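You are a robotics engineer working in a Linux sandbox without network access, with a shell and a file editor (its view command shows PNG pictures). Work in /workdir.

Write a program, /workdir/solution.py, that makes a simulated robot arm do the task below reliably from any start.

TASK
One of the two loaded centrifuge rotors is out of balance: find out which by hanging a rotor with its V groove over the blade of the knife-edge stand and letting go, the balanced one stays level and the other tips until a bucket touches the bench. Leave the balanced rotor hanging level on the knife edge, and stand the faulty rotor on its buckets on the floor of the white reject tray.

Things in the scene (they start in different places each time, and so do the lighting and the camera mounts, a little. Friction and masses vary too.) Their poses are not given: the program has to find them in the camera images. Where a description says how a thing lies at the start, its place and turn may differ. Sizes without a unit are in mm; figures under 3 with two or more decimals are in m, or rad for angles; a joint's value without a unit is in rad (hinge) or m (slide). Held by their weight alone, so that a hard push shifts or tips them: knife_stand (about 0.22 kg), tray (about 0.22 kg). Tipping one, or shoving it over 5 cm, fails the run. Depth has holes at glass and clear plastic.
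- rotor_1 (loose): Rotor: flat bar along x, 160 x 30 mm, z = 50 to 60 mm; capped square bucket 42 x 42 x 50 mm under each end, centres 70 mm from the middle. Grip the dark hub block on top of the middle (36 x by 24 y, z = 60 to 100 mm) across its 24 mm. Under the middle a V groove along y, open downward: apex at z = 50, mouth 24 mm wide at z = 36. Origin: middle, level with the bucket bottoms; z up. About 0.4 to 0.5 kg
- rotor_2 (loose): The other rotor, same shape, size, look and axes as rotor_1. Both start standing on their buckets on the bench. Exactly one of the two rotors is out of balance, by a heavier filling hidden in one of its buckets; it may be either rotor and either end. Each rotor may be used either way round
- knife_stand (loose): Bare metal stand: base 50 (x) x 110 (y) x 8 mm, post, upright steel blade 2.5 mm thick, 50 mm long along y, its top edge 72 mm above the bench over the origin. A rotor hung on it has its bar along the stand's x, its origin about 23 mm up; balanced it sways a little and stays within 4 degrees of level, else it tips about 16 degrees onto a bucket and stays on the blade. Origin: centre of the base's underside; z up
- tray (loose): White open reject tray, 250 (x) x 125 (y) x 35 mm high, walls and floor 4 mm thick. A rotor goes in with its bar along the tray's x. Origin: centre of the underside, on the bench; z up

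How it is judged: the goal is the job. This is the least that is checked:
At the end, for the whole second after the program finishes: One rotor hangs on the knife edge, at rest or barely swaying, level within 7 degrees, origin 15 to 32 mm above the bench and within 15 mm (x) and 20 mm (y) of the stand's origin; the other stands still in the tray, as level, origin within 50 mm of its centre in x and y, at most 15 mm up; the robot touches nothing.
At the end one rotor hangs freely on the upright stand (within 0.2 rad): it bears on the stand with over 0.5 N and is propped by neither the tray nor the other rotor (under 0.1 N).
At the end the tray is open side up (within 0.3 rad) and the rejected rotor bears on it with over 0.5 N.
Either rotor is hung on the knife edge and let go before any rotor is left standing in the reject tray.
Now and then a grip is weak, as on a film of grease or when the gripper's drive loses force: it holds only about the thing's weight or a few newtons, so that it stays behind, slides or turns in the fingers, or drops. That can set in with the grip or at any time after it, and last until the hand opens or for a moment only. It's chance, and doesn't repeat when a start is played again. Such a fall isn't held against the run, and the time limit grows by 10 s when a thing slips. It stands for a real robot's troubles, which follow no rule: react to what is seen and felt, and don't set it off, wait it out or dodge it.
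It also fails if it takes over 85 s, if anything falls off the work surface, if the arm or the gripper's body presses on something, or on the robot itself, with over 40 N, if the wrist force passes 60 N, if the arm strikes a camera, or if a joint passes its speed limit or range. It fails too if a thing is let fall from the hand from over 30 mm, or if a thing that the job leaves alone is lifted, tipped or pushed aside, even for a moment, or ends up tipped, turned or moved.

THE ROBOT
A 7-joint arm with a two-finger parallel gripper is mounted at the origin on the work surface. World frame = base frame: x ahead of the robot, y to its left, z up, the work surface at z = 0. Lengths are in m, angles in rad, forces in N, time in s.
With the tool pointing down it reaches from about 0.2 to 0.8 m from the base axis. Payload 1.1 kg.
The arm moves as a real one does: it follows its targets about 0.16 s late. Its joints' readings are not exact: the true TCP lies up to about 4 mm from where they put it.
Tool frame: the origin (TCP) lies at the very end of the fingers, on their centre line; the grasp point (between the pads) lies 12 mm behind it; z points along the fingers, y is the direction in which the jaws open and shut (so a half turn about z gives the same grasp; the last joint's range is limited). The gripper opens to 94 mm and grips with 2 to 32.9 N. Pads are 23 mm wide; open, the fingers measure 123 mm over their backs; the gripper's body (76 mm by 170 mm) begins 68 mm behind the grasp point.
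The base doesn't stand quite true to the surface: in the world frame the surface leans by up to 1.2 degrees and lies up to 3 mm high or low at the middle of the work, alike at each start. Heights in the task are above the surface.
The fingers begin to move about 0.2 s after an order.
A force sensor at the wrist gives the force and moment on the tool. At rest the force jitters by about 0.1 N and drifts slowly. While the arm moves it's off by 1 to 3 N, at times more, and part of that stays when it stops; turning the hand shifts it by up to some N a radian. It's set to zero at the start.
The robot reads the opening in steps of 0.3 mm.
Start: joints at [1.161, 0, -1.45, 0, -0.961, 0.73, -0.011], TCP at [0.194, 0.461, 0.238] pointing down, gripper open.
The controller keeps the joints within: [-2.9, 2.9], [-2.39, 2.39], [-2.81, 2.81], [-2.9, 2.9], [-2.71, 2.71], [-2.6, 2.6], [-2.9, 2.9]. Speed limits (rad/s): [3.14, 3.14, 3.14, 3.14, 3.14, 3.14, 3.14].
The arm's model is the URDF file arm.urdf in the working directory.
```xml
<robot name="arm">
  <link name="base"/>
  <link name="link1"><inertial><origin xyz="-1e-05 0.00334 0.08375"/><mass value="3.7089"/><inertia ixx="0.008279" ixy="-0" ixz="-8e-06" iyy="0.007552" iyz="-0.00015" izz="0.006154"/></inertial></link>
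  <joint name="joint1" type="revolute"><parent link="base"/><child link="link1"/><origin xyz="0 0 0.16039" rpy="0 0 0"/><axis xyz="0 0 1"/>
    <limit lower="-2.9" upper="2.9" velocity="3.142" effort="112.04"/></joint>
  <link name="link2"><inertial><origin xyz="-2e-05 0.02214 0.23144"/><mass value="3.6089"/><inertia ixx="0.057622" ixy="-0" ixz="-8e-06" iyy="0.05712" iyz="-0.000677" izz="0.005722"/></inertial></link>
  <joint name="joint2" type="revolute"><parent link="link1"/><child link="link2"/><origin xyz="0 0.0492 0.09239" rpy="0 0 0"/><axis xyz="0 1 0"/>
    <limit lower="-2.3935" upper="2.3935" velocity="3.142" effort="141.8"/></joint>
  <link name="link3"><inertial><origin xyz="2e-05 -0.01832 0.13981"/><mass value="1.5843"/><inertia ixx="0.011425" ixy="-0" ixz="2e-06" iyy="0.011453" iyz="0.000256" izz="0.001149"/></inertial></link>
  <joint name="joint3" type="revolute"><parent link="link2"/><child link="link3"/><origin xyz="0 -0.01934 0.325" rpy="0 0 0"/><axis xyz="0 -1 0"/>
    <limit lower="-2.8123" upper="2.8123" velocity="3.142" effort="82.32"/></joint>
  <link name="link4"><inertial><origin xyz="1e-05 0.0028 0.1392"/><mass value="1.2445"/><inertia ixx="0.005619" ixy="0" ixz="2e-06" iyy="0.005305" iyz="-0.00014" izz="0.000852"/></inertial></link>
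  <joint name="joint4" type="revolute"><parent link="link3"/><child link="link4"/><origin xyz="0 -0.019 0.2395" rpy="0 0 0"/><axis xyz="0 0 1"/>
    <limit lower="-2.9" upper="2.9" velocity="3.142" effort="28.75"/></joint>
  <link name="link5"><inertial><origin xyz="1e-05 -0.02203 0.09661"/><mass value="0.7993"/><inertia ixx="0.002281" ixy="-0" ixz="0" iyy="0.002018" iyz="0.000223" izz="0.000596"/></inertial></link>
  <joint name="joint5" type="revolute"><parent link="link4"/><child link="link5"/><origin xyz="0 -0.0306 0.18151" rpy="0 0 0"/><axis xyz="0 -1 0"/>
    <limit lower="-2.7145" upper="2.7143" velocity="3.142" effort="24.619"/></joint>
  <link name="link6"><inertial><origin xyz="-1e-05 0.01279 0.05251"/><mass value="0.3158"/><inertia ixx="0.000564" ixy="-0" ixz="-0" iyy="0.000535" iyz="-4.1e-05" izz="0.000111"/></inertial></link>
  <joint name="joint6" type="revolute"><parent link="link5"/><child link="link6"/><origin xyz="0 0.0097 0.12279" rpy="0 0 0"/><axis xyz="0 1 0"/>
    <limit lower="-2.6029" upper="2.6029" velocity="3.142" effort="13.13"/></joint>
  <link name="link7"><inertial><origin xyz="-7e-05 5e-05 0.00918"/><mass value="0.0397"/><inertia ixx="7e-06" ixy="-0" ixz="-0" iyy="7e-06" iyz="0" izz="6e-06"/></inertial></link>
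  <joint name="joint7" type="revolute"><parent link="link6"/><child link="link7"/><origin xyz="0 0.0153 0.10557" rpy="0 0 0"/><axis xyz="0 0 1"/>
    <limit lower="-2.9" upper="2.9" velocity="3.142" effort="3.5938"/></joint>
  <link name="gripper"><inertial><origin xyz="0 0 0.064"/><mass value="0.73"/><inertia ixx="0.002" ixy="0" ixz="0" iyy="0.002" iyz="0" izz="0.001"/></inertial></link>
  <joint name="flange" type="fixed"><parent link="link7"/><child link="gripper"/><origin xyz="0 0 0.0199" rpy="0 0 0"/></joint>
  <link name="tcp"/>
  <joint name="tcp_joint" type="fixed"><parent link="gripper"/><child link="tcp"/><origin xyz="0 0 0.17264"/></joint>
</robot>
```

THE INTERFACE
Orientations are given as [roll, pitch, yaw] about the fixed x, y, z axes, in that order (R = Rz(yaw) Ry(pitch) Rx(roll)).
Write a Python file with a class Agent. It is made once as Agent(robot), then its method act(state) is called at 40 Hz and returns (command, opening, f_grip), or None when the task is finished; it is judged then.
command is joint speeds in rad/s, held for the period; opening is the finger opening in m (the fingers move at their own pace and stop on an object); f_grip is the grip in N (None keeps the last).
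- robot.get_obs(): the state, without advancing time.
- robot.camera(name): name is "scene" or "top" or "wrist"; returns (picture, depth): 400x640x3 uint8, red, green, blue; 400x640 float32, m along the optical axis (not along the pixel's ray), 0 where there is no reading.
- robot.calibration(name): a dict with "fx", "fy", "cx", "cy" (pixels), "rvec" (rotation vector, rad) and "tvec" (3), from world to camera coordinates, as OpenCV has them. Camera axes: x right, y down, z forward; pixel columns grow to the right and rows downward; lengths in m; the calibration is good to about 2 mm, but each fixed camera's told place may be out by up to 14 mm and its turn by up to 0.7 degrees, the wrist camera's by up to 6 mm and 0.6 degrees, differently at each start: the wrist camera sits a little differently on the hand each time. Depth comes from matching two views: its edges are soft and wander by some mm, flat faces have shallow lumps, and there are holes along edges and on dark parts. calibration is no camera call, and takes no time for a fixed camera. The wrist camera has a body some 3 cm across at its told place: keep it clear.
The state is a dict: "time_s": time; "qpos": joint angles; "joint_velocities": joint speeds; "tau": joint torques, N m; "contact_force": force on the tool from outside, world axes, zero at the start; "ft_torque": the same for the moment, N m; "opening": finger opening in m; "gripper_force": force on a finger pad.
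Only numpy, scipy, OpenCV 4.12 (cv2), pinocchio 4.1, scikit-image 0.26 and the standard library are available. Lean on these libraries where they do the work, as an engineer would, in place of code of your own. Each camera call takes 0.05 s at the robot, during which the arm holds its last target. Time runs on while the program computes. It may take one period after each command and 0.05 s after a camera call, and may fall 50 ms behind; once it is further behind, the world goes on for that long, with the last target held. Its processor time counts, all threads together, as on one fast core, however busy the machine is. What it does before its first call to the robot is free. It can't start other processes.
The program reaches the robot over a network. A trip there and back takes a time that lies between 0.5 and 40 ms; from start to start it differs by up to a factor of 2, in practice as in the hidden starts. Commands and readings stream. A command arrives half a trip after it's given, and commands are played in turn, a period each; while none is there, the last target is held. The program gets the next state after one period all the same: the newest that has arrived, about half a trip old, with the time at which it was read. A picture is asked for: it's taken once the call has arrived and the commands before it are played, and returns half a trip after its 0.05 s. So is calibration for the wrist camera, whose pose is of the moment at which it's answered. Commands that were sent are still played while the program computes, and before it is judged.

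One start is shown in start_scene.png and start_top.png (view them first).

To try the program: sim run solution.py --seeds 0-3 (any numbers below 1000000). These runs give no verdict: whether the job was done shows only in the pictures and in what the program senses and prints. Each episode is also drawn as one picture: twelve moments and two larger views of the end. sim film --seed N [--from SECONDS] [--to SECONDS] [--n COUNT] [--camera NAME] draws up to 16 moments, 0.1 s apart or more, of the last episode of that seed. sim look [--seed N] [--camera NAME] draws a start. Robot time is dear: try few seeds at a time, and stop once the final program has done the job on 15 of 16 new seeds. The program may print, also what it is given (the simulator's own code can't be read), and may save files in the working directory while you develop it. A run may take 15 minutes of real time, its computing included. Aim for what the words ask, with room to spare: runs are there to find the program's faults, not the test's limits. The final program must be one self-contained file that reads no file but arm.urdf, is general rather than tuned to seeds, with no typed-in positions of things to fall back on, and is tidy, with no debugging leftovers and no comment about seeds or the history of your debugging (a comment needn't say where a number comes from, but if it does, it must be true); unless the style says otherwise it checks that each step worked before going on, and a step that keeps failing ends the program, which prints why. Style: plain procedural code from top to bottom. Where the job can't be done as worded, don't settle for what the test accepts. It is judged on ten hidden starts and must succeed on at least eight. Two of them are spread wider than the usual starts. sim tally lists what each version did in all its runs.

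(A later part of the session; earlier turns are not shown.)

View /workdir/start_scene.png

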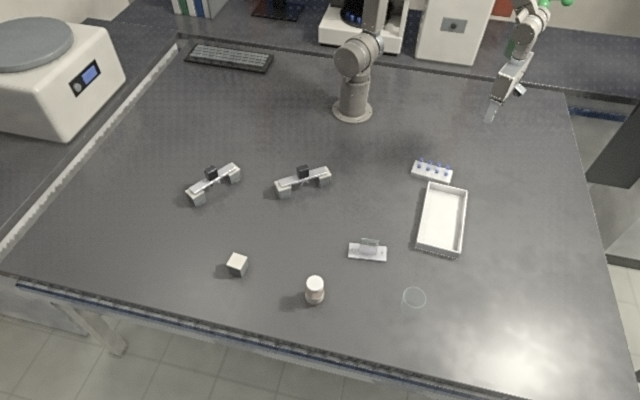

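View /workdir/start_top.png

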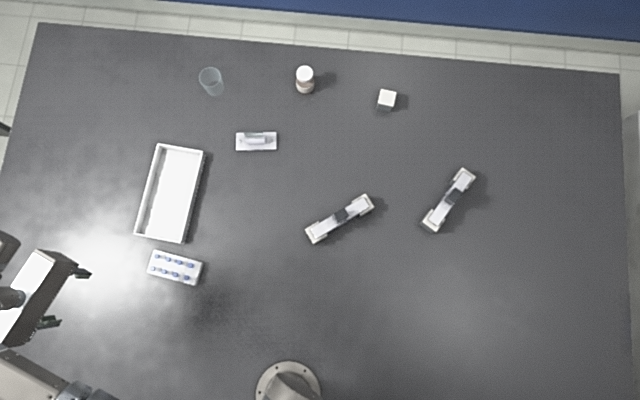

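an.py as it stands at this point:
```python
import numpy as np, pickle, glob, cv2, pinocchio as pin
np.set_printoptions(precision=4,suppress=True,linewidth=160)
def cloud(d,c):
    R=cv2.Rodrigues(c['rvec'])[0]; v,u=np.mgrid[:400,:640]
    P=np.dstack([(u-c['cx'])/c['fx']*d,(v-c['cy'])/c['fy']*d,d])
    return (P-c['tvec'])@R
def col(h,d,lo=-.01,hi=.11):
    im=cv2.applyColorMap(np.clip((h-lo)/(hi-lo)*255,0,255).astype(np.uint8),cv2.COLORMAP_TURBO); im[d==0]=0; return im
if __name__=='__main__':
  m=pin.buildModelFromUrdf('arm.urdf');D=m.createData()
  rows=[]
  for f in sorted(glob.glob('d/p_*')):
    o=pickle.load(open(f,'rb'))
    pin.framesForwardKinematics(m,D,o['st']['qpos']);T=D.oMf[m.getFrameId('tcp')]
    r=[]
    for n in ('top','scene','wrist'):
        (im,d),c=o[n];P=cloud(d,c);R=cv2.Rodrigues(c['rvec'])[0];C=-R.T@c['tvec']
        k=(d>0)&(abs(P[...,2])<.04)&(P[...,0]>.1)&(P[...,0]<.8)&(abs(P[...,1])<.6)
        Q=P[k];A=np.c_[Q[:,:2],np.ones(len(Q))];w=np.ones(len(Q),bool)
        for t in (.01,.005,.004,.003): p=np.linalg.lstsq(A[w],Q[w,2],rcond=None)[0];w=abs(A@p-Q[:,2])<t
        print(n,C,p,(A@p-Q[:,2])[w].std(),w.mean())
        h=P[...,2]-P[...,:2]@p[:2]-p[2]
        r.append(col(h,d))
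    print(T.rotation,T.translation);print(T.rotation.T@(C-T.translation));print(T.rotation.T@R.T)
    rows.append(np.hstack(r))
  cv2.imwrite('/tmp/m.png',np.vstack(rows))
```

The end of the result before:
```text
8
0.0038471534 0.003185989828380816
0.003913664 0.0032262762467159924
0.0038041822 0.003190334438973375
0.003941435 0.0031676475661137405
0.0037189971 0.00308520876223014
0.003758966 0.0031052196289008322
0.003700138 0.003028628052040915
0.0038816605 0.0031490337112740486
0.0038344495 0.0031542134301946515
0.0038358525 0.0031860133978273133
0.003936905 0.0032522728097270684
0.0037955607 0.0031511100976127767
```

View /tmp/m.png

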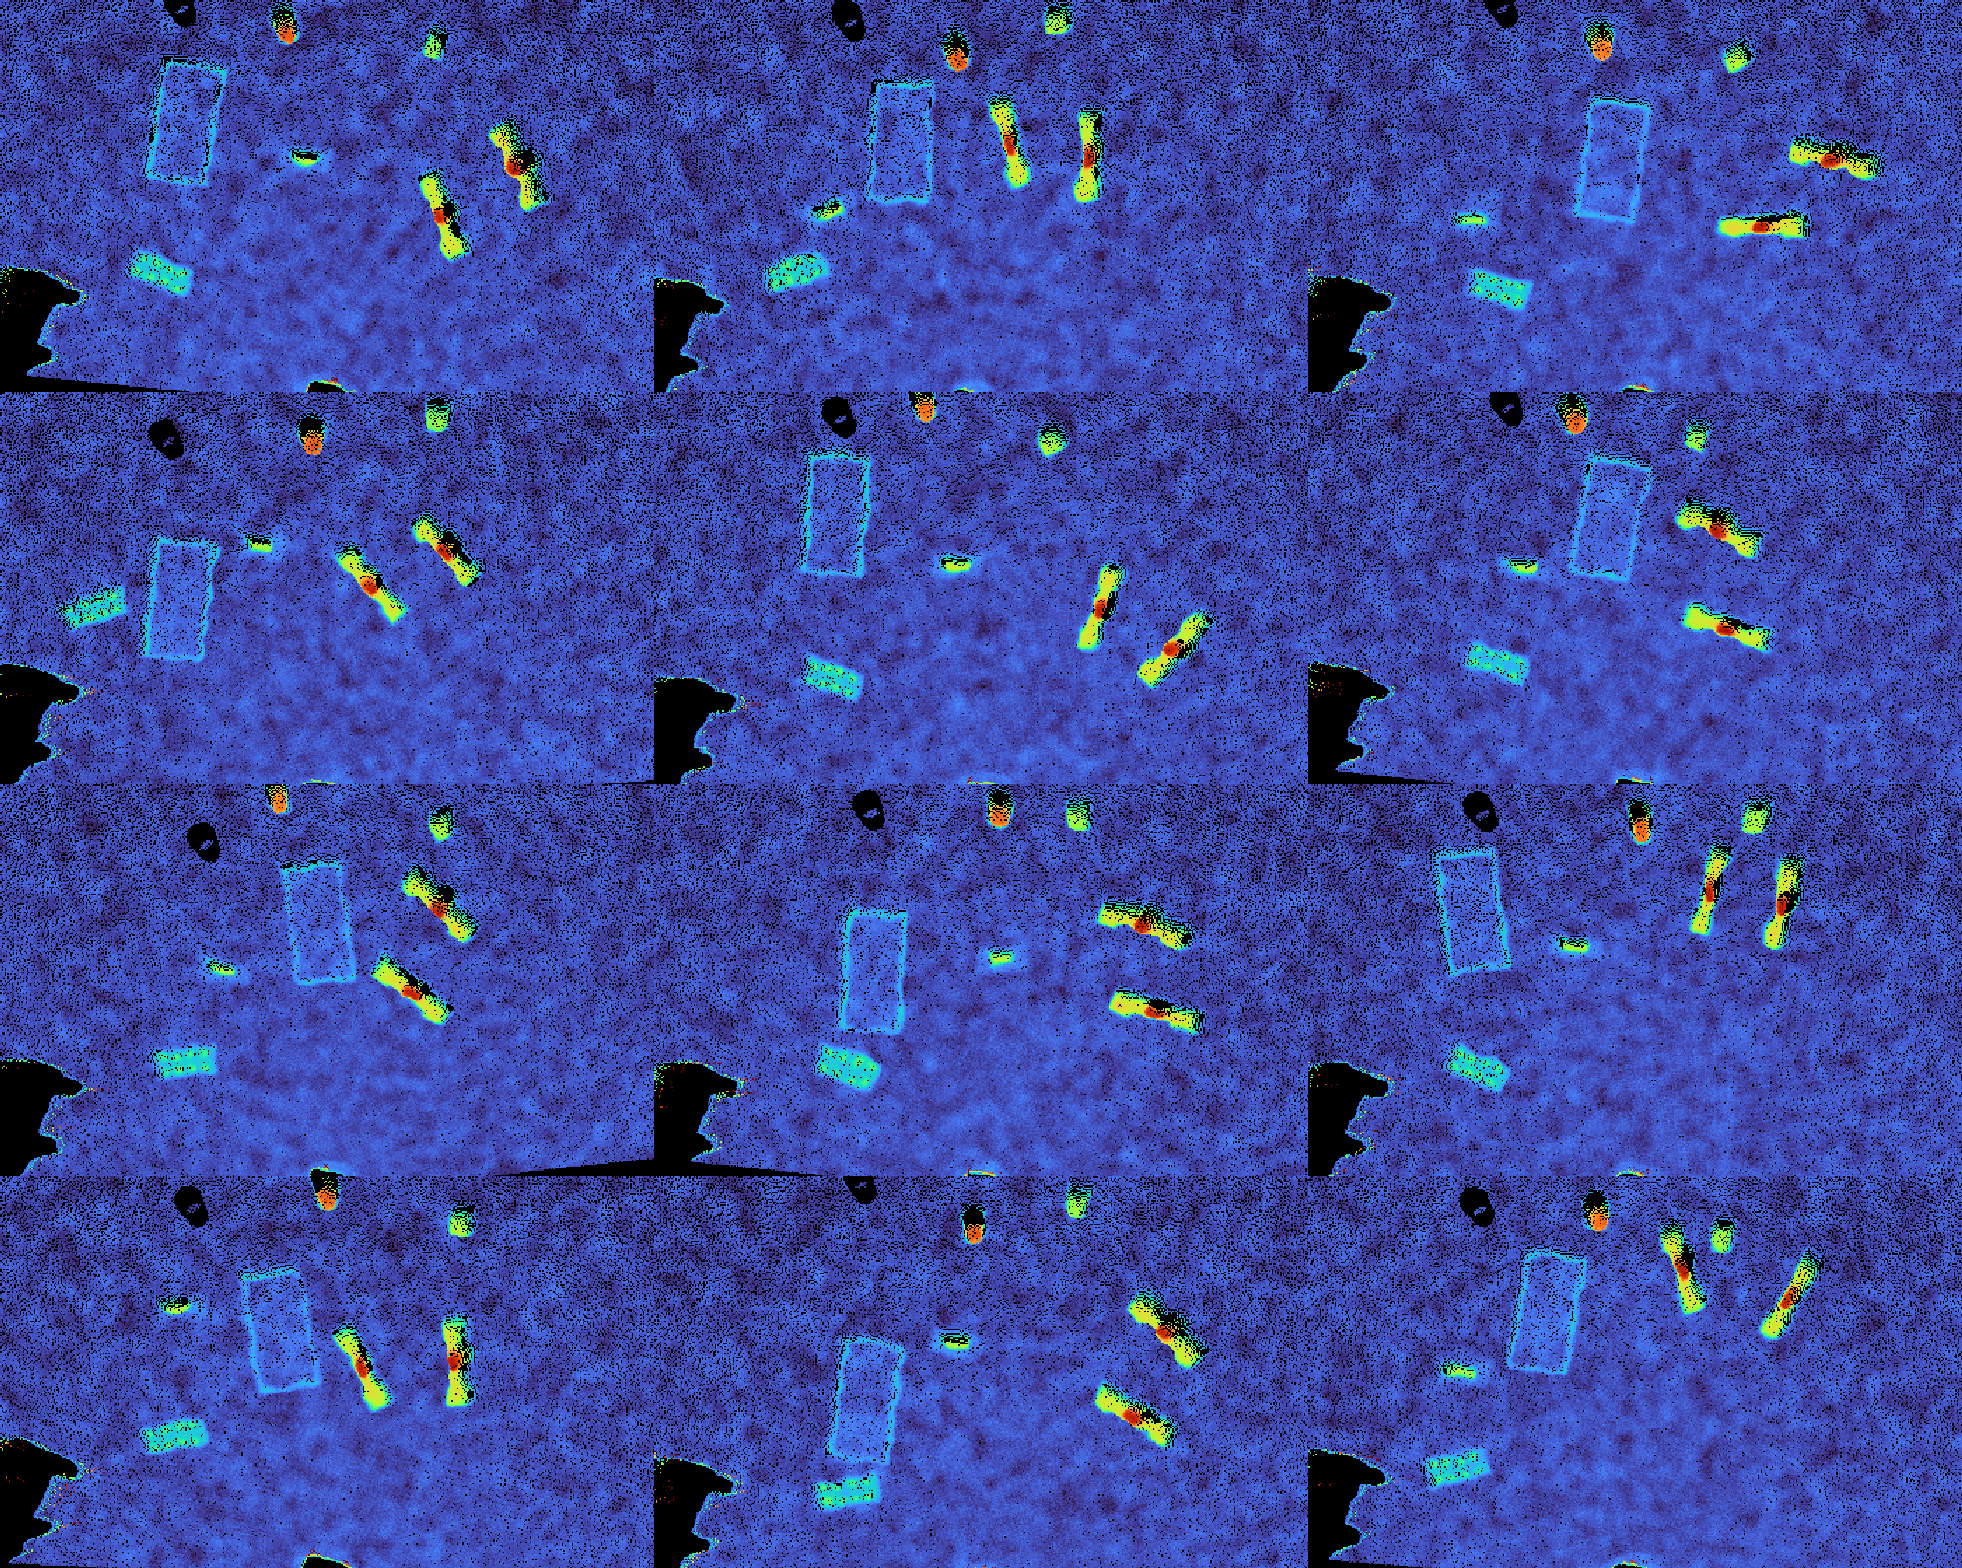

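```bash
cd /workdir; cat > base.py <<'E'
from types import SimpleNamespace

import cv2
import numpy as np
import pinocchio as pin
from scipy import ndimage
from scipy.optimize import least_squares
from scipy.spatial.transform import Rotation

DT = 0.025
CELL = 0.004
MAP_ORIGIN = np.array([0.0, -0.72])
MAP_SHAPE = (232, 360)
MODEL = pin.buildModelFromUrdf("arm.urdf")
DATA = MODEL.createData()
TCP = MODEL.getFrameId("tcp")
Q_LIMIT = np.array([2.9, 2.39, 2.81, 2.9, 2.71, 2.6, 2.9]) - 0.08

def pose(x=0.0, y=0.0, z=0.0, yaw=0.0, pitch=0.0, roll=0.0):
    T = np.eye(4)
    T[:3, :3] = pin.rpy.rpyToMatrix(float(roll), float(pitch), float(yaw))
    T[:3, 3] = x, y, z
    return T
inv=np.linalg.inv
def apply(T, p): return p @ T[:3, :3].T + T[:3, 3]
def yaw_of(T): return np.arctan2(T[1,0],T[0,0])
DOWN=pose(roll=np.pi)

def camera_pose(cal):
    T=np.eye(4);T[:3,:3]=cv2.Rodrigues(np.asarray(cal['rvec'],float))[0];T[:3,3]=np.ravel(cal['tvec']);return inv(T)
def unproject(depth, cal):
    v,u=np.indices(depth.shape)
    return np.dstack([(u-cal['cx'])/cal['fx']*depth,(v-cal['cy'])/cal['fy']*depth,depth])
def fit_bench(points):
    near=points[(abs(points[:,2])<.04)&(points[:,0]>0.05)&(np.hypot(points[:,0],points[:,1])<.85)]
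    near=near[::max(1,len(near)//6000)]
    A=np.c_[near[:,:2],np.ones(len(near))]
    keep=abs(near[:,2]-np.median(near[:,2]))<.015
    for tol in (.008,.005,.004,.003,.003):
        c=np.linalg.lstsq(A[keep],near[keep,2],rcond=None)[0]
        keep=abs(A@c-near[:,2])<tol
    return pose(z=c[2],pitch=-np.arctan(c[0]),roll=np.arctan(c[1]))

def to_map(points, values):
    cells=np.rint((points[:,:2]-MAP_ORIGIN)/CELL).astype(int)
    ok=((cells>=0)&(cells<MAP_SHAPE)).all(1)
    flat=np.ravel_multi_index(cells[ok].T,MAP_SHAPE)
    total,count=(cv2.GaussianBlur(np.bincount(flat,w,np.prod(MAP_SHAPE)).reshape(MAP_SHAPE).astype(np.float32),(0,0),.7) for w in (values[ok],None))
    return total/np.maximum(count,.2),count

def template(boxes, yaw, reach):
    n=int(reach/CELL)
    x,y=np.mgrid[-n:n+1,-n:n+1]*CELL
    u,v=x*np.cos(yaw)+y*np.sin(yaw),y*np.cos(yaw)-x*np.sin(yaw)
    out=np.zeros_like(u)
    for cx,sx,sy,h in boxes:
        cover=np.clip((sx/2-abs(u-cx))/CELL+.5,0,1)*np.clip((sy/2-abs(v))/CELL+.5,0,1)
        out+=cover*(h-out)
    return cv2.GaussianBlur(out.astype(np.float32),(0,0),1.)
ROTOR_PLAN=[(0,.16,.03,.06),(.07,.042,.042,.057),(-.07,.042,.042,.057),(0,.036,.024,.1)]
TRAY_PLAN=[(0,.256,.131,.02),(0,.236,.111,.004)]
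STAND_PLAN=[(0,.05,.11,.008),(0,.018,.05,.052)]
def match(height, boxes, reach, count):
    yaws=np.arange(0,np.pi,np.pi/36)
    scores=[]
    for yaw in yaws:
        t=template(boxes,yaw,reach)
        window=cv2.dilate((t>.002).astype(np.float32),np.ones((3,3)))
        misfit=cv2.filter2D(height**2,-1,window)-2*cv2.filter2D(height,-1,t)
        scores.append(1+misfit/(t**2).sum())
    best,turn=np.min(scores,0),np.argmin(scores,0)
    found=[]
    for _ in range(count):
        i,j=np.unravel_index(best.argmin(),best.shape)
        found.append((best[i,j],pose(*(MAP_ORIGIN+CELL*np.array([i,j])),0,yaws[turn[i,j]])))
        cv2.circle(best,(int(j),int(i)),int(.085/CELL),9,-1)
    return found
def top_map(depth,cal):
    P=apply(camera_pose(cal),unproject(depth,cal)[depth>0])
    P=apply(inv(fit_bench(P)),P)
    P=P[(P[:,2]>-.02)&(P[:,2]<.15)]
    return to_map(P,P[:,2])[0]
E
cat > an3.py <<'E'
from base import *
import pickle,glob,time
for f in sorted(glob.glob('d/p_*')):
    o=pickle.load(open(f,'rb'));(im,d),c=o['top'];t=time.process_time()
    H=top_map(d,c);s=''
    for b,r,n in((ROTOR_PLAN,.11,3),(TRAY_PLAN,.16,2),(STAND_PLAN,.075,3)):
        s+=' | '+' '.join('%.2f(%.2f %.2f %d)'%(a,T[0,3],T[1,3],np.degrees(yaw_of(T))) for a,T in match(H,b,r,n))
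    print(s,'%.2f'%(time.process_time()-t))
E
python3 an3.py
```

```text
 | 0.08(0.42 -0.25 19) 0.13(0.53 -0.41 25) 0.53(0.29 0.34 65) | 0.27(0.63 0.30 169) 0.63(0.54 0.32 169) | 0.07(0.55 0.05 169) 0.23(0.79 -0.23 75) 0.37(0.74 0.24 160) 1.39
 | 0.05(0.58 -0.06 14) 0.09(0.55 -0.23 0) 0.50(0.30 0.38 100) | 0.27(0.59 0.17 0) 0.59(0.53 0.23 84) | 0.12(0.44 0.32 25) 0.35(0.71 0.15 0) 0.42(0.32 0.35 89) 1.31
 | 0.05(0.40 -0.27 89) 0.12(0.55 -0.43 75) 0.53(0.26 0.28 65) | 0.19(0.55 0.05 169) 0.62(0.46 0.06 169) | 0.06(0.42 0.35 0) 0.35(0.28 0.34 89) 0.35(0.05 -0.03 145) 1.36
 | 0.07(0.48 -0.10 40) 0.08(0.55 -0.26 45) 0.52(0.43 0.52 100) | 0.21(0.44 0.32 175) 0.64(0.53 0.31 175) | 0.07(0.56 0.14 169) 0.34(0.36 0.39 89) 0.35(0.28 0.72 0) 1.30
 | 0.04(0.43 -0.26 160) 0.09(0.34 -0.41 135) 0.51(0.86 0.12 14) | 0.32(0.63 0.31 175) 0.74(0.54 0.32 175) | 0.18(0.52 0.05 0) 0.34(0.76 0.32 5) 0.37(0.64 0.37 95) 1.33
 | 0.06(0.38 -0.20 70) 0.11(0.60 -0.18 65) 0.50(0.82 0.13 29) | 0.18(0.62 0.06 169) 0.59(0.54 0.07 169) | 0.10(0.51 0.24 175) 0.30(0.79 -0.13 89) 0.30(0.32 0.34 89) 1.30
 | 0.06(0.44 -0.18 50) 0.10(0.63 -0.24 45) 0.41(0.92 0.10 0) | 0.21(0.59 0.02 5) 0.59(0.51 0.01 5) | 0.04(0.49 0.22 165) 0.32(0.30 0.26 89) 0.37(0.71 0.06 0) 1.42
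 | 0.06(0.40 -0.37 75) 0.14(0.59 -0.35 70) 0.52(0.30 0.30 70) | 0.28(0.49 0.23 175) 0.67(0.58 0.22 175) | 0.06(0.52 -0.04 5) 0.34(0.23 0.54 14) 0.34(0.04 0.03 59) 1.31
 | 0.04(0.66 -0.16 165) 0.07(0.63 -0.32 165) 0.50(0.80 -0.02 175) | 0.27(0.62 0.35 10) 0.63(0.54 0.34 10) | 0.10(0.54 0.13 175) 0.37(0.57 0.28 89) 0.38(0.68 0.42 100) 1.27
 | 0.05(0.48 -0.08 25) 0.09(0.49 -0.28 5) 0.51(0.32 0.31 89) | 0.20(0.56 0.10 10) 0.62(0.49 0.15 100) | 0.10(0.61 0.32 5) 0.36(0.06 0.04 59) 0.38(0.32 0.38 89) 1.32
 | 0.08(0.38 -0.33 59) 0.14(0.56 -0.40 45) 0.52(0.22 0.28 110) | 0.24(0.41 0.25 169) 0.74(0.49 0.24 175) | 0.11(0.53 0.05 0) 0.32(0.22 0.24 89) 0.37(0.20 0.34 89) 1.32
 | 0.04(0.63 -0.33 150) 0.06(0.69 -0.10 19) 0.54(0.27 0.40 89) | 0.17(0.60 0.19 169) 0.60(0.52 0.20 169) | 0.13(0.47 0.38 169) 0.37(0.26 0.42 89) 0.38(0.28 0.34 89) 1.32
```

```bash
cd /workdir; cat > mot.py <<'E'
POSTURE=np.array([0,0.0,-1.45,0,-0.96,0.73,0])
def wrap(a): return (a+np.pi)%(2*np.pi)-np.pi
def fk(q):
    pin.framesForwardKinematics(MODEL,DATA,q)
    return DATA.oMf[TCP].homogeneous.copy()
def ik(T,seed=None):
    if seed is None:
        seed=POSTURE.copy();seed[0]=np.arctan2(T[1,3],T[0,3]);seed[6]=wrap(seed[0]+np.pi-yaw_of(T))
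    q=seed.copy()
    for _ in range(60):
        now=fk(q)
        err=np.r_[T[:3,3]-now[:3,3],pin.log3(T[:3,:3]@now[:3,:3].T)]
        J=pin.computeFrameJacobian(MODEL,DATA,q,TCP,pin.LOCAL_WORLD_ALIGNED)
        pull=.5*(POSTURE-q)*[0,1,1,1,1,1,0]
        step=pull+J.T@np.linalg.solve(J@J.T+1e-7*np.eye(6),err-J@pull)
        q+=step*min(1,.3/max(abs(step).max(),1e-9))
        if abs(step).max()<1e-5: break
    return q
E
cat base.py mot.py > t.py; cat >> t.py <<'E'
import time
np.set_printoptions(precision=3,suppress=True)
for r in (.2,.3,.45,.6,.7,.78,.82):
  for z in (.07,.22):
   for p in (0,.3):
    T=pose(r,0,z,1.57,p)@DOWN;t=time.time();q=ik(T);print(r,z,p,q,abs(fk(q)-T).max().round(5),round(time.time()-t,4))
E
python3 t.py
cat base.py mot.py > probe2.py; cat >> probe2.py <<'E'
import pickle,time
def move(c,q):
    q0=c.q.copy();n=int(max(.6,abs(q-q0).max()*1.9/2.2)/DT)
    for s in np.arange(1,n+1)/n:
        t=q0+(q-q0)*(10*s**3-15*s**4+6*s**5);v=(t-c.q)/DT;c.q=t
        yield v,c.op,20
def script(c):
    im,d=c.r.camera('top');H=top_map(d,c.r.calibration('top'))
    S=match(H,STAND_PLAN,.075,1)[0][1];R=match(H,ROTOR_PLAN,.11,1)[0][1]
    out=[]
    for name,T,z,op in (('s',S@pose(yaw=np.pi),.15,.094),('s',S@pose(yaw=np.pi/2),.15,.094),('s',S@pose(yaw=-np.pi/2),.15,.094),('s',S@pose(yaw=np.pi),.11,0.024),('r',R@pose(yaw=np.pi/2),.16,0),('r',R@pose(yaw=-np.pi/2),.16,.094)):
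        c.op=op
        yield from move(c,ik(T@pose(z=z)@DOWN@pose(.075,-.021)))
        for i in range(24):
            yield np.zeros(7),c.op,20
            if i%4==3:print(np.round((fk(c.s['qpos'])-fk(c.q))[:3,3]*1e3,1),end='')
        print(c.s['contact_force'].round(2),c.s['ft_torque'].round(3))
        out.append((name,T,c.r.camera('wrist'),c.r.calibration('wrist'),c.s,c.r.camera('wrist')))
    pickle.dump(out,open('d/w_%d.pkl'%time.time_ns(),'wb'))
class Agent:
    def __init__(s,r): s.c=SimpleNamespace(r=r,q=r.get_obs()['qpos'].copy(),op=.094);s.g=script(s.c)
    def act(s,st): s.c.s=st;return next(s.g,None)
E
sim run probe2.py --seeds 1-3
cat > an4.py <<'E'
from an import *
rows=[]
for f in sorted(glob.glob('d/w_*'))[:1]:
    for name,T,(im,d),c,s,(im2,d2) in pickle.load(open(f,'rb')):
        rows.append(np.hstack([im[...,::-1],col(cloud(d,c)[...,2],d),col(cloud(d2,c)[...,2],d2)])[:300])
cv2.imwrite('/tmp/m.png',np.vstack(rows))
E
python3 an4.py
```

View /tmp/m.png

```text
0.2 0.07 0 [-0.026 -0.893 -2.393 -0.    -1.368  0.273  1.545] 0.0 0.0009
0.2 0.07 0.3 [ 0.531 -0.772 -2.38  -0.259 -1.346  0.339  2.092] 0.0 0.0004
0.2 0.22 0 [-0.026 -0.892 -2.06  -0.    -1.411  0.563  1.545] 0.0 0.0004
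0.2 0.22 0.3 [ 0.547 -0.812 -2.064 -0.286 -1.426  0.607  2.009] 0.0 0.0004
0.3 0.07 0 [-0.018 -0.518 -2.213 -0.    -1.088  0.359  1.554] 0.0 0.0003
0.3 0.07 0.3 [ 0.364 -0.437 -2.2   -0.281 -1.089  0.403  1.974] 0.0 0.0004
0.3 0.22 0 [-0.018 -0.58  -1.921 -0.    -1.213  0.587  1.554] 0.0 0.0003
0.3 0.22 0.3 [ 0.374 -0.525 -1.926 -0.29  -1.225  0.618  1.881] 0.0 0.0003
0.45 0.07 0 [-0.012 -0.041 -1.849  0.    -0.877  0.456  1.56 ] 0.0 0.0003
0.45 0.07 0.3 [ 0.242  0.011 -1.839 -0.297 -0.889  0.487  1.884] 0.0 0.0003
0.45 0.22 0 [-0.012 -0.138 -1.613 -0.    -1.005  0.662  1.56 ] 0.0 0.0002
0.45 0.22 0.3 [ 0.247 -0.101 -1.617 -0.293 -1.013  0.683  1.792] 0.0 0.0002
0.6 0.07 0 [-0.009  0.372 -1.405  0.    -0.761  0.603  1.563] 0.0 0.0003
0.6 0.07 0.3 [ 0.178  0.41  -1.395 -0.3   -0.771  0.629  1.811] 0.0 0.0003
0.6 0.22 0 [-0.009  0.285 -1.197  0.    -0.844  0.816  1.563] 0.0 0.0002
0.6 0.22 0.3 [ 0.181  0.312 -1.2   -0.297 -0.849  0.83   1.728] 0.0 0.0003
0.7 0.07 0 [-0.008  0.652 -1.049  0.    -0.673  0.768  1.564] 0.0 0.0002
0.7 0.07 0.3 [ 0.149  0.685 -1.038 -0.298 -0.678  0.791  1.759] 0.0 0.0003
0.7 0.22 0 [-0.008  0.585 -0.843  0.    -0.707  1.007  1.564] 0.0 0.0003
0.7 0.22 0.3 [ 0.151  0.609 -0.846 -0.3   -0.708  1.018  1.681] 0.0 0.0003
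0.78 0.07 0 [-0.007  0.912 -0.695  0.    -0.55   0.983  1.565] 0.0 0.0003
0.78 0.07 0.3 [ 0.129  0.944 -0.683 -0.297 -0.547  1.009  1.711] 0.0 0.0003
0.78 0.22 0 [-0.007  0.883 -0.466  0.    -0.498  1.295  1.565] 0.0 0.0002
0.78 0.22 0.3 [ 0.128  0.905 -0.468 -0.306 -0.493  1.304  1.634] 0.0 0.0002
0.82 0.07 0 [-0.006  1.079 -0.467  0.    -0.434  1.162  1.565] 0.0 0.0002
0.82 0.07 0.3 [ 0.118  1.112 -0.451 -0.298 -0.422  1.192  1.682] 0.0 0.0002
0.82 0.22 0 [-0.006  1.128 -0.121  0.    -0.385  1.507  1.565] 0.00429 0.0015
0.82 0.22 0.3 [ 0.118  1.147 -0.123 -0.313 -0.393  1.5    1.593] 0.00531 0.0015
seed 1: ran (16.51 s, 0.67 s of it while the program computed)
  peaks (forces smoothed over 0.04 s; joint_speed as a share of its limit): {'wrist_N': 2.89, 'joint_speed': 0.69}
  printed:
    [-7.  10.3  4.3][-1.9  3.3  2.1][-0.4  2.3  1.9][-0.2  1.8  1.6][-0.   1.4  1.2][0.1 1.  1. ][-2.91 -0.62  0.04] [-0.005  0.017  0.007]
    [ 2.5 -5.1  0.9][ 2.  -3.1  1.2][ 1.4 -1.5  1.1][ 0.8 -0.6  0.9][ 0.5 -0.   0.8][0.4 0.3 0.8][-6.39  4.23 -0.01] [0.037 0.037 0.105]
    [-0.7  2.5  0.8][-0.1  1.4  0.9][0.2 0.8 0.9][0.4 0.5 0.8][0.5 0.3 0.9][0.5 0.3 0.9][ 1.64  3.19 -0.07] [ 0.008 -0.021  0.034]
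    [ 6.9 -0.9  1.5][ 4.5 -0.7  1. ][ 2.8 -0.2  0.9][1.8 0.2 0.9][1.2 0.4 0.9][0.8 0.5 0.9][-2.86 -0.51  0.3 ] [-0.003  0.027  0.001]
    [-4.7  8.9 -0.2][-3.2  5.   0.6][-1.6  3.3  0.9][-0.7  2.1  0.9][-0.2  1.2  0.8][0.1 0.6 0.7][-6.43  4.55 -0.12] [0.03  0.028 0.108]
    [ 0.5 -0.   0.9][ 0.5 -0.1  0.9][ 0.5 -0.1  0.9][ 0.5 -0.1  0.9][ 0.5 -0.1  1. ][ 0.5 -0.1  1. ][ 1.69  2.61 -0.29] [ 0.012 -0.016  0.026]
seed 2: ran (22.98 s, 0.67 s of it while the program computed)
  peaks (forces smoothed over 0.04 s; joint_speed as a share of its limit): {'wrist_N': 0.49, 'joint_speed': 0.7}
  printed:
    [-0.5  1.6  2.3][0.  0.9 1.7][0.2 0.6 1.3][0.4 0.4 1.1][0.4 0.3 1. ][0.5 0.2 0.9][-0.72  1.92  0.25] [-0.021 -0.022 -0.019]
    [5.4 0.1 1.1][ 3.5 -0.1  0.6][ 2.3 -0.1  0.6][ 1.6 -0.   0.8][1.2 0.  0.9][0.9 0.  0.9][0.04 0.15 0.2 ] [-0.008  0.002  0.001]
    [ 1.1 -2.3  0.9][ 0.9 -1.1  0.9][ 0.7 -0.4  0.9][ 0.6 -0.   0.9][0.6 0.1 0.8][0.6 0.2 0.8][-2.75  0.62 -0.21] [ 0.011 -0.027 -0.002]
    [-0.3  1.2  0.9][0.1 0.5 0.8][0.3 0.2 0.8][0.5 0.1 0.8][0.5 0.1 0.8][0.6 0.  0.9][-0.55  2.2  -0.29] [-0.012 -0.022 -0.02 ]
    [ 1.8 -0.9  1.2][ 1.3 -0.6  1. ][ 1.  -0.4  0.9][ 0.8 -0.3  0.9][ 0.7 -0.3  0.8][ 0.6 -0.3  0.8][-2.47  0.08 -0.02] [ 0.014 -0.019  0.007]
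    [-1.3  0.4  0.9][-0.6 -0.1  0.8][-0.3 -0.3  0.8][-0.1 -0.5  0.8][ 0.1 -0.5  0.8][ 0.1 -0.6  0.8][-0.17  1.16 -0.17] [-0.009 -0.011 -0.022]
seed 3: ran (16.94 s, 0.68 s of it while the program computed)
  peaks (forces smoothed over 0.04 s; joint_speed as a share of its limit): {'wrist_N': 1.91, 'joint_speed': 0.69}
  printed:
    [-5.6  6.1  3.6][-1.9  2.6  2. ][-0.7  2.   1.8][-0.3  1.6  1.5][-0.1  1.1  1.2][0.1 0.8 1. ][ 0.05 -1.61 -0.55] [-0.012 -0.003  0.012]
    [ 2.9 -5.4  1.1][ 2.4 -3.4  1.4][ 1.6 -1.7  1.3][ 0.9 -0.6  1.1][ 0.5 -0.   0.9][0.4 0.3 0.8][-1.52 -2.07 -0.35] [-0.009  0.021  0.007]
    [0.7 3.3 0.8][0.7 1.9 0.9][0.7 1.1 1. ][0.7 0.7 1. ][0.6 0.5 0.9][0.6 0.4 0.9][-0.58  0.17 -0.27] [-0.     0.006 -0.001]
    [ 3.8 -2.9  1. ][ 2.6 -1.7  0.9][ 1.7 -0.8  0.9][ 1.1 -0.1  0.9][0.7 0.2 0.8][0.6 0.4 0.8][ 0.46 -1.58  0.04] [-0.015  0.003  0.012]
    [5.6 3.6 0.8][2.8 1.3 0.8][1.8 0.5 0.8][1.1 0.1 0.8][ 0.7 -0.3  0.8][ 0.4 -0.5  0.8][ 0.5  -1.32 -0.59] [-0.017 -0.004  0.01 ]
    [-2.8 -1.9  0.8][-1.4 -1.3  0.8][-0.4 -0.5  0.7][ 0.  -0.2  0.7][ 0.3 -0.2  0.8][ 0.4 -0.2  0.8][-1.94 -0.92 -0.3 ] [-0.008  0.018 -0.012]
seed 1 drawn, picture: /workdir/pics/film_15_1.png
seed 2 drawn, picture: /workdir/pics/film_15_2.png
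seed 3 drawn, picture: /workdir/pics/film_15_3.png
3 run
```

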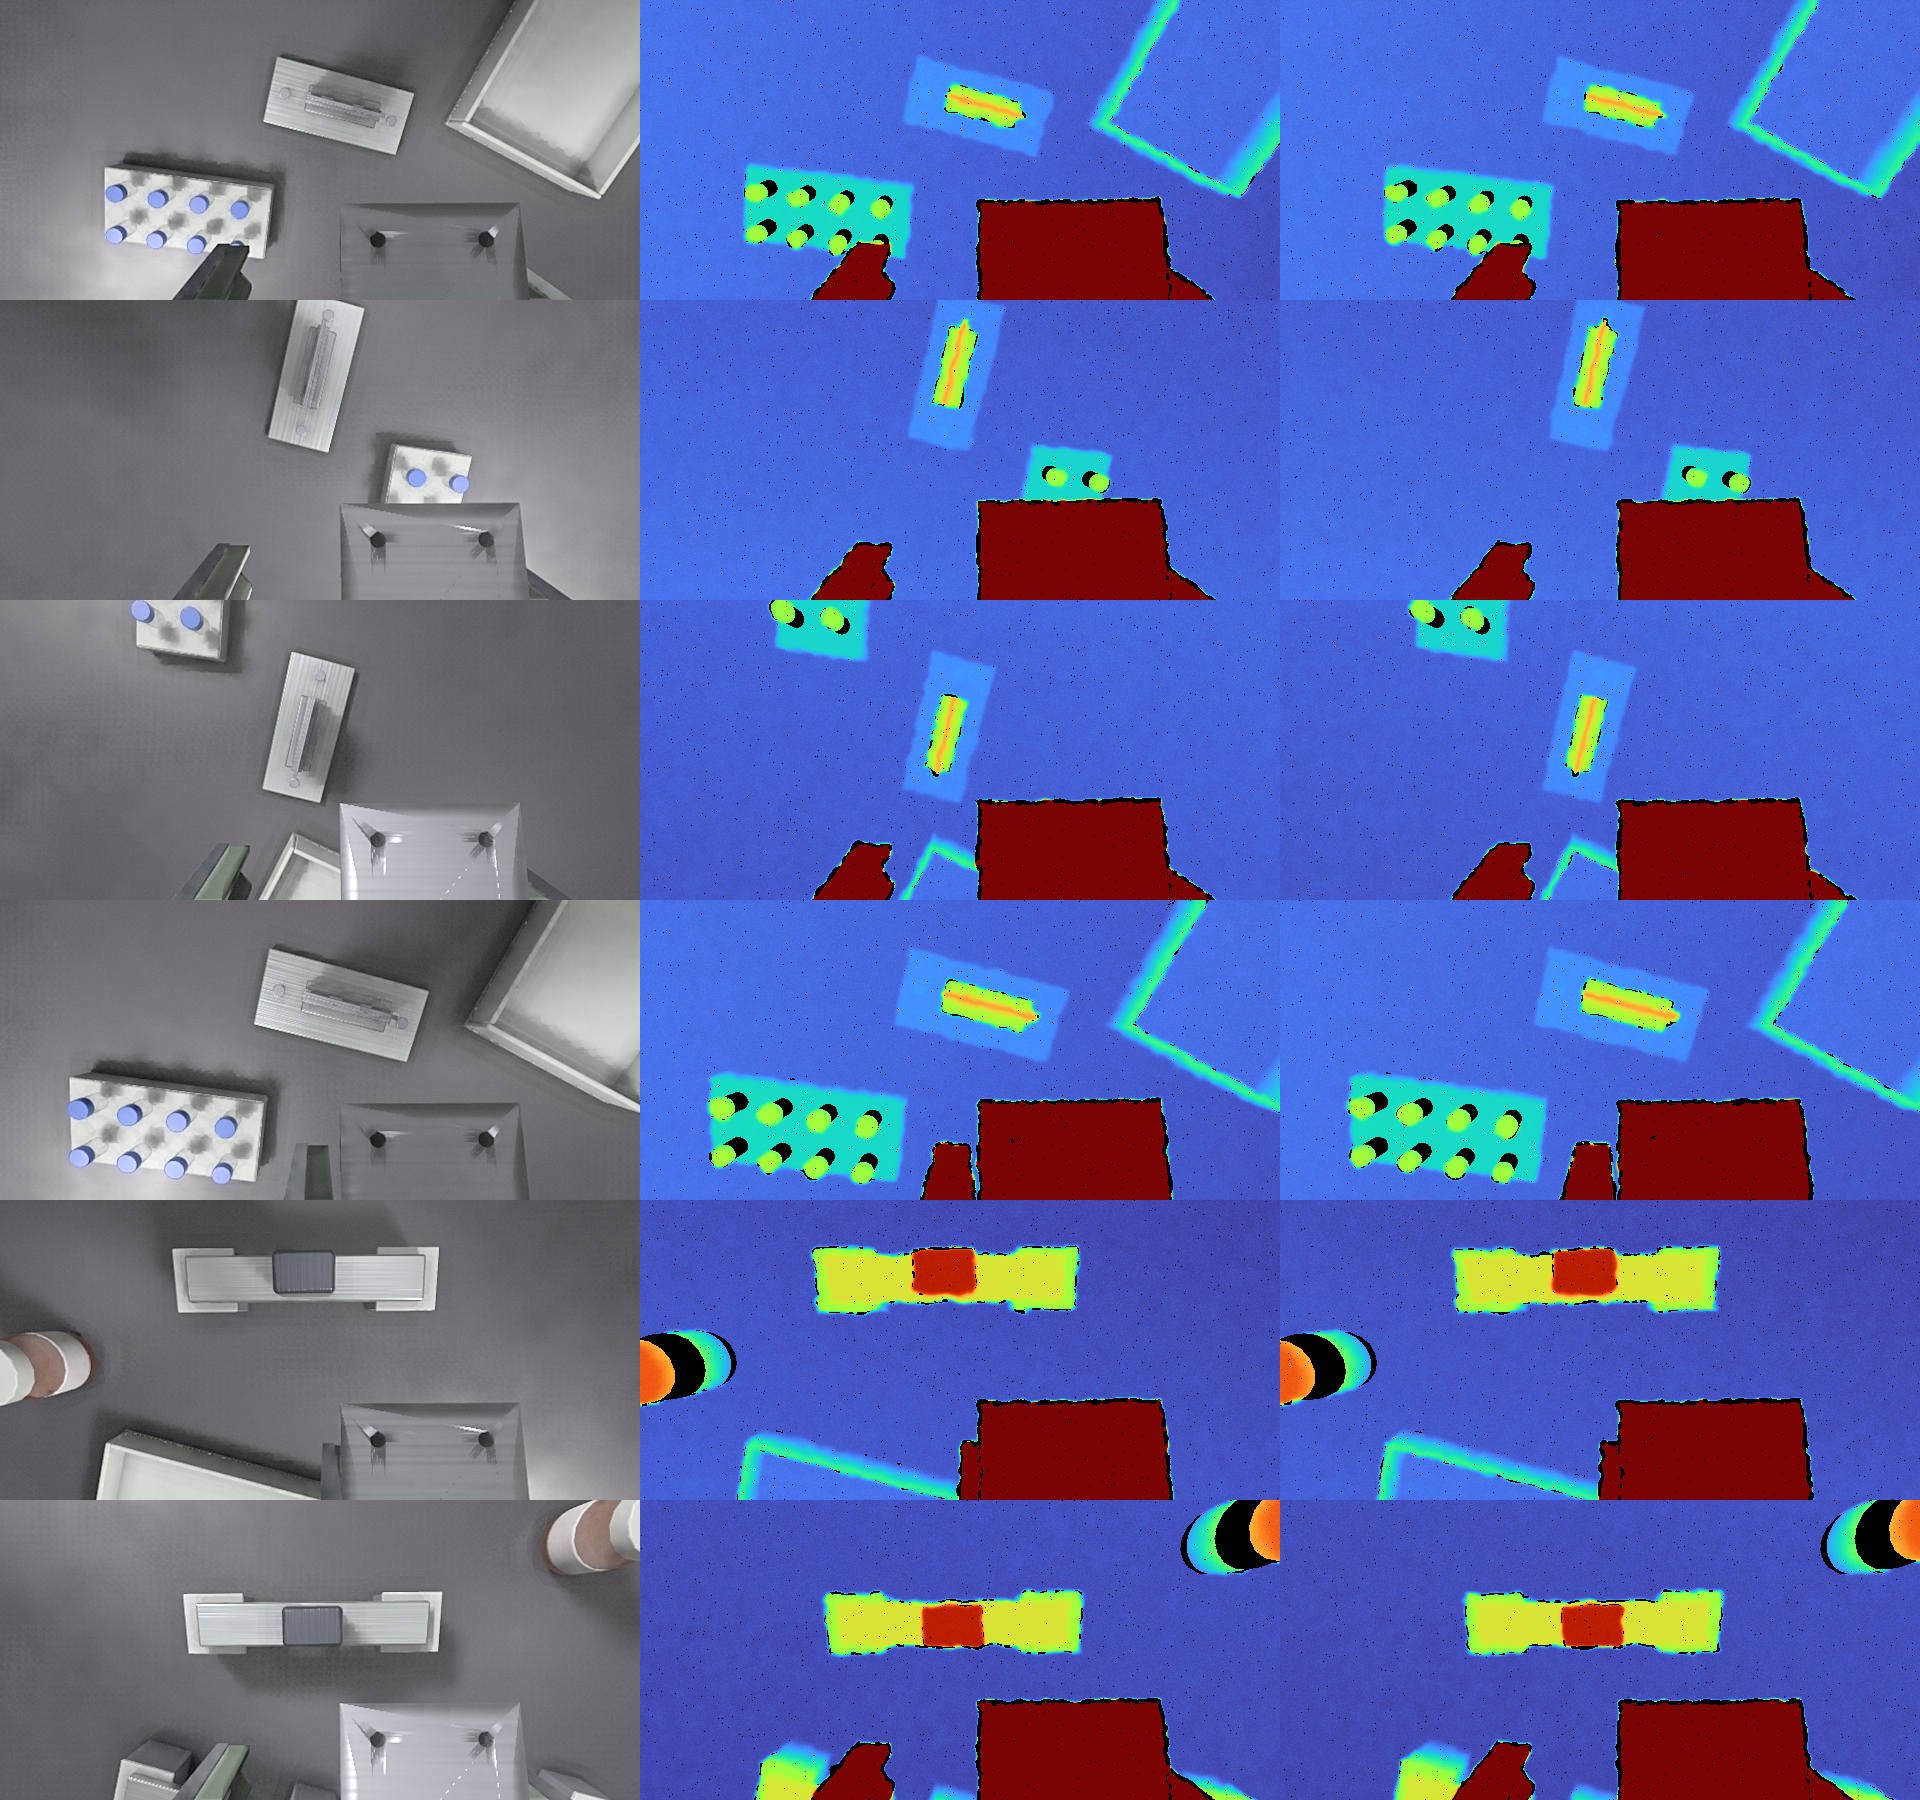

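```bash
cd /workdir; cat base.py mot.py > t.py; cat >> t.py <<'E'
import pickle,glob,time
np.set_printoptions(precision=1,suppress=True,linewidth=170)
ROTOR=np.array([[0,0,55,160,30,10],[70,0,25,42,42,50],[-70,0,25,42,42,50],[0,0,80,36,24,40]])/1e3
STAND=np.array([[0,0,4,50,110,8],[0,0,26,16,50,52],[0,0,62,2.5,50,20]])/1e3
def sd(B,p):
    d=abs(p[:,None]-B[:,:3])-B[:,3:]/2
    return (np.linalg.norm(np.maximum(d,0),axis=2)+np.minimum(d.max(2),0)).min(1)
def fit(B,P,T,free):
    for gate,sc in ((.025,.006),(.006,.002)):
        p=apply(inv(T),P);p=p[(abs(p)<.15).all(1)];p=p[sd(B,p)<gate];p=p[::len(p)//2500+1]
        f=lambda x:pose(**dict(zip(free,x)))
        r=least_squares(lambda x:sd(B,apply(inv(f(x)),p)),np.zeros(len(free)),loss='soft_l1',f_scale=sc,max_nfev=20,x_scale='jac')
        T=T@f(r.x)
    return T,np.median(abs(r.fun))
for f in sorted(glob.glob('d/w_*')):
    print()
    for name,T,(im,d),c,s,(im2,d2) in pickle.load(open(f,'rb')):
      for d in (d,d2):
        C=camera_pose(c);M=inv(fk(s['qpos']))@C
        P=apply(C,unproject(d,c)[d>0]);B=fit_bench(P);P=apply(inv(B),P);P=P[(P[:,2]>.004)&(P[:,2]<.105)]
        t=time.time()
        F,e=fit(STAND,P,T,['x','y','yaw']) if name=='s' else fit(ROTOR,P,T,'x y z yaw pitch roll'.split())
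        W=B@F;p=apply(inv(F),P)
        x=''
        if name=='s':
            b=p[(abs(p[:,0])<.015)&(abs(p[:,1])<.035)&(p[:,2]>.03)];bl=b[b[:,2]>.062];x=np.r_[np.median(b[:,2]),np.percentile(b[:,0],[1,99]),np.percentile(b[:,1],[1,99]),bl.mean(0)]*1e3
        print(name,M[:3,3]*1e3,'n',B[:2,2]*1e3,W[:3,3]*1e3,np.degrees(pin.rpy.matrixToRpy(F[:3,:3])),'z%.1f e%.2f t%.2f'%(F[2,3]*1e3,e*1e3,time.time()-t),x)
E
python3 t.py
```

```text

s [ -66.1   20.8 -152.9] n [ 0.7 -9.4] [439.1 306.2   4.4] [   0.     0.  -169.6] z0.0 e0.80 t0.12 [ 48.8  -9.4   9.1 -24.9  25.7   0.   -0.9  66.5]
s [ -66.1   20.8 -152.9] n [ 0.9 -9.3] [439.2 306.4   4.4] [   0.     0.  -169.2] z0.0 e0.80 t0.07 [ 48.9  -9.4   9.  -25.5  26.5   0.1  -0.8  66.4]
s [ -66.    21.  -152.9] n [  2.3 -14.2] [445.6 308.4   3.1] [   0.     0.  -168.6] z0.0 e0.64 t0.12 [ 50.1  -9.3   9.1 -24.4  28.3  -0.2  -1.1  66.9]
s [ -66.    21.  -152.9] n [  2.1 -14.2] [445.5 308.8   3.1] [   0.    0. -169.] z0.0 e0.64 t0.12 [ 49.9  -9.8   8.9 -24.6  26.9  -0.1   0.   66.7]
s [ -66.    21.  -152.9] n [ 0.4 -6.2] [419.9 312.9   3.6] [  0.    0.  -80.4] z0.0 e1.10 t0.09 [50.  -8.6 14.7  8.3 26.6  2.7 17.7 66.3]
s [ -66.    21.  -152.9] n [ 0.4 -6.2] [419.8 313.2   3.6] [  0.    0.  -81.3] z0.0 e1.15 t0.09 [50.1 -8.9 14.7  8.3 26.6  2.8 17.9 66.4]
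s [ -66.    21.1 -152.9] n [ 1.4 -9.1] [438.9 306.4   4.4] [   0.     0.  -169.3] z0.0 e0.72 t0.08 [ 48.8  -9.4   9.  -25.4  27.9   0.2  -0.5  67.2]
s [ -66.    21.1 -152.9] n [ 1.4 -9.2] [438.8 306.8   4.3] [   0.     0.  -169.1] z0.0 e0.71 t0.09 [ 49.1  -9.6   9.  -24.9  28.    0.2   0.8  67.4]
r [ -66.3   21.  -152.9] n [ -0.7 -14.9] [590.8 -74.3   0.3] [-0.5 -0.  15.2] z0.1 e0.57 t0.20 
r [ -66.3   21.  -152.9] n [ -0.6 -14.8] [591.  -73.9   0.3] [-0.5  0.  15. ] z0.1 e0.59 t0.18 
r [ -66.1   21.  -152.9] n [ 0.1 -4.3] [583.3 -81.8   0.2] [   0.3   -0.  -165.2] z0.1 e0.59 t0.18 
r [ -66.1   21.  -152.9] n [-0.2 -4.1] [583.  -81.8   0.2] [-0.2  0.  14.6] z0.1 e0.59 t0.23 

s [ -66.1   20.9 -152.9] n [  5.  -14.8] [411.7 355.6   6.1] [   0.     0.  -177.6] z0.0 e0.68 t0.08 [ 50.1  -9.1   9.1 -26.7  25.4  -0.2   0.4  66.3]
s [ -66.1   20.9 -152.9] n [  4.8 -14.9] [411.7 355.8   6.2] [   0.     0.  -177.9] z0.0 e0.66 t0.05 [ 49.9  -9.1   9.  -24.9  25.1   0.   -0.4  66.5]
s [ -66.    21.  -152.9] n [ -1.2 -14.1] [411.5 355.2   5.5] [ 0.  -0.   2.4] z0.0 e0.64 t0.08 [ 50.4  -9.4   8.9 -25.8  24.9   0.2  -1.5  66.7]
s [ -66.    21.  -152.9] n [ -1.2 -14.2] [411.7 355.1   5.5] [ 0.  -0.   2.2] z0.0 e0.66 t0.08 [ 50.   -9.6   8.8 -25.2  25.    0.3  -0.1  66.7]
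s [ -66.    21.  -152.9] n [ 5.1 -8.1] [411.2 355.4   6.1] [   0.     0.  -177.5] z0.0 e0.67 t0.08 [ 49.9  -9.1   9.2 -25.4  24.2  -0.1   0.2  66.7]
s [ -66.    21.  -152.9] n [ 5.  -7.7] [411.4 355.5   6.1] [   0.     0.  -177.2] z0.0 e0.67 t0.07 [ 49.8  -8.9   9.4 -26.   25.3  -0.1   0.9  66.8]
s [ -66.    21.  -152.9] n [  4.9 -14.9] [411.6 355.3   6.2] [   0.     0.  -177.7] z0.0 e0.63 t0.07 [ 49.3  -9.2   9.1 -26.3  25.   -0.2  -1.   67.3]
s [ -66.    21.  -152.9] n [  5.2 -14.9] [411.7 355.6   6.2] [   0.     0.  -177.8] z0.0 e0.65 t0.07 [ 49.5  -9.1   9.3 -25.4  26.1  -0.1  -0.1  67.3]
r [ -66.    20.9 -152.9] n [ 2.6 -8.7] [ 402.3 -258.7    2.1] [  0.4   0.  -90.1] z-0.0 e0.61 t0.25 
r [ -66.    20.9 -152.9] n [ 2.5 -8.6] [ 402.4 -259.     2.1] [  0.1   0.  -89.9] z-0.0 e0.61 t0.18 
r [ -66.   21. -153.] n [-3.5 -2.3] [ 401.7 -258.9    1.3] [-0.1  0.  90.4] z0.0 e0.60 t0.19 
r [ -66.   21. -153.] n [-3.6 -2.5] [ 401.7 -259.1    1.4] [ 0.  -0.  90.4] z0.1 e0.57 t0.16 

s [ -66.    21.  -152.9] n [ -1.9 -16.2] [539.2  47.1  -1.9] [ 0.   0.  -9.2] z0.0 e0.68 t0.07 [ 50.1  -9.8   9.  -26.3  25.3   0.4  -1.   67.5]
s [ -66.    21.  -152.9] n [ -2.  -16.2] [539.1  47.   -1.9] [ 0.   0.  -9.1] z0.0 e0.66 t0.05 [ 50.1 -10.    9.2 -25.6  25.4   0.4  -0.4  67.4]
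s [ -66.    21.1 -152.9] n [-5.8 -7.4] [536.4  41.1  -1.7] [  0.   -0.  171.1] z0.0 e0.70 t0.07 [ 50.4  -9.    9.6 -24.2  26.   -0.2   0.   66.9]
s [ -66.    21.1 -152.9] n [-5.9 -7.4] [536.8  41.5  -1.7] [  0.   -0.  170.9] z0.0 e0.68 t0.07 [ 50.5  -9.   10.2 -25.1  25.9  -0.   -0.7  67. ]
s [ -66.    21.  -152.9] n [  5.4 -11. ] [533.1  50.1  -1.8] [ 0.   0.  -9.2] z0.0 e0.68 t0.07 [ 50.   -9.8   9.  -26.5  25.7   0.3  -0.4  66.8]
s [ -66.    21.  -152.9] n [  5.4 -11.4] [533.2  49.9  -1.9] [ 0.  0. -9.] z0.0 e0.69 t0.07 [ 49.8  -9.4   8.8 -25.4  25.2   0.5   1.3  66.9]
s [ -66.    21.  -152.9] n [ -0.9 -14.6] [539.   46.5  -1.9] [ 0.   0.  -9.1] z0.0 e0.62 t0.08 [ 50.   -9.9   8.9 -25.7  25.4   0.4   0.   68.3]
s [ -66.    21.  -152.9] n [ -0.9 -14.6] [539.   46.8  -1.9] [ 0.   0.  -9.1] z0.0 e0.62 t0.07 [ 50.6  -9.9   8.8 -26.   25.3   0.3  -0.   68.3]
r [ -66.    21.  -152.9] n [ 4.5 -4.1] [ 411.9 -241.1   -2.5] [-0.   0.  21.6] z0.4 e0.62 t0.20 
r [ -66.    21.  -152.9] n [ 4.4 -4.2] [ 411.9 -240.5   -2.5] [ 0.5  0.  21.6] z0.4 e0.62 t0.13 
r [ -66.    21.  -152.9] n [-5.8 -7.4] [ 419.2 -247.5   -3.1] [   0.1    0.  -158.2] z0.4 e0.62 t0.15 
r [ -66.    21.  -152.9] n [-5.8 -7.5] [ 419.2 -247.5   -3.1] [   0.2    0.  -158.2] z0.4 e0.62 t0.15
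```

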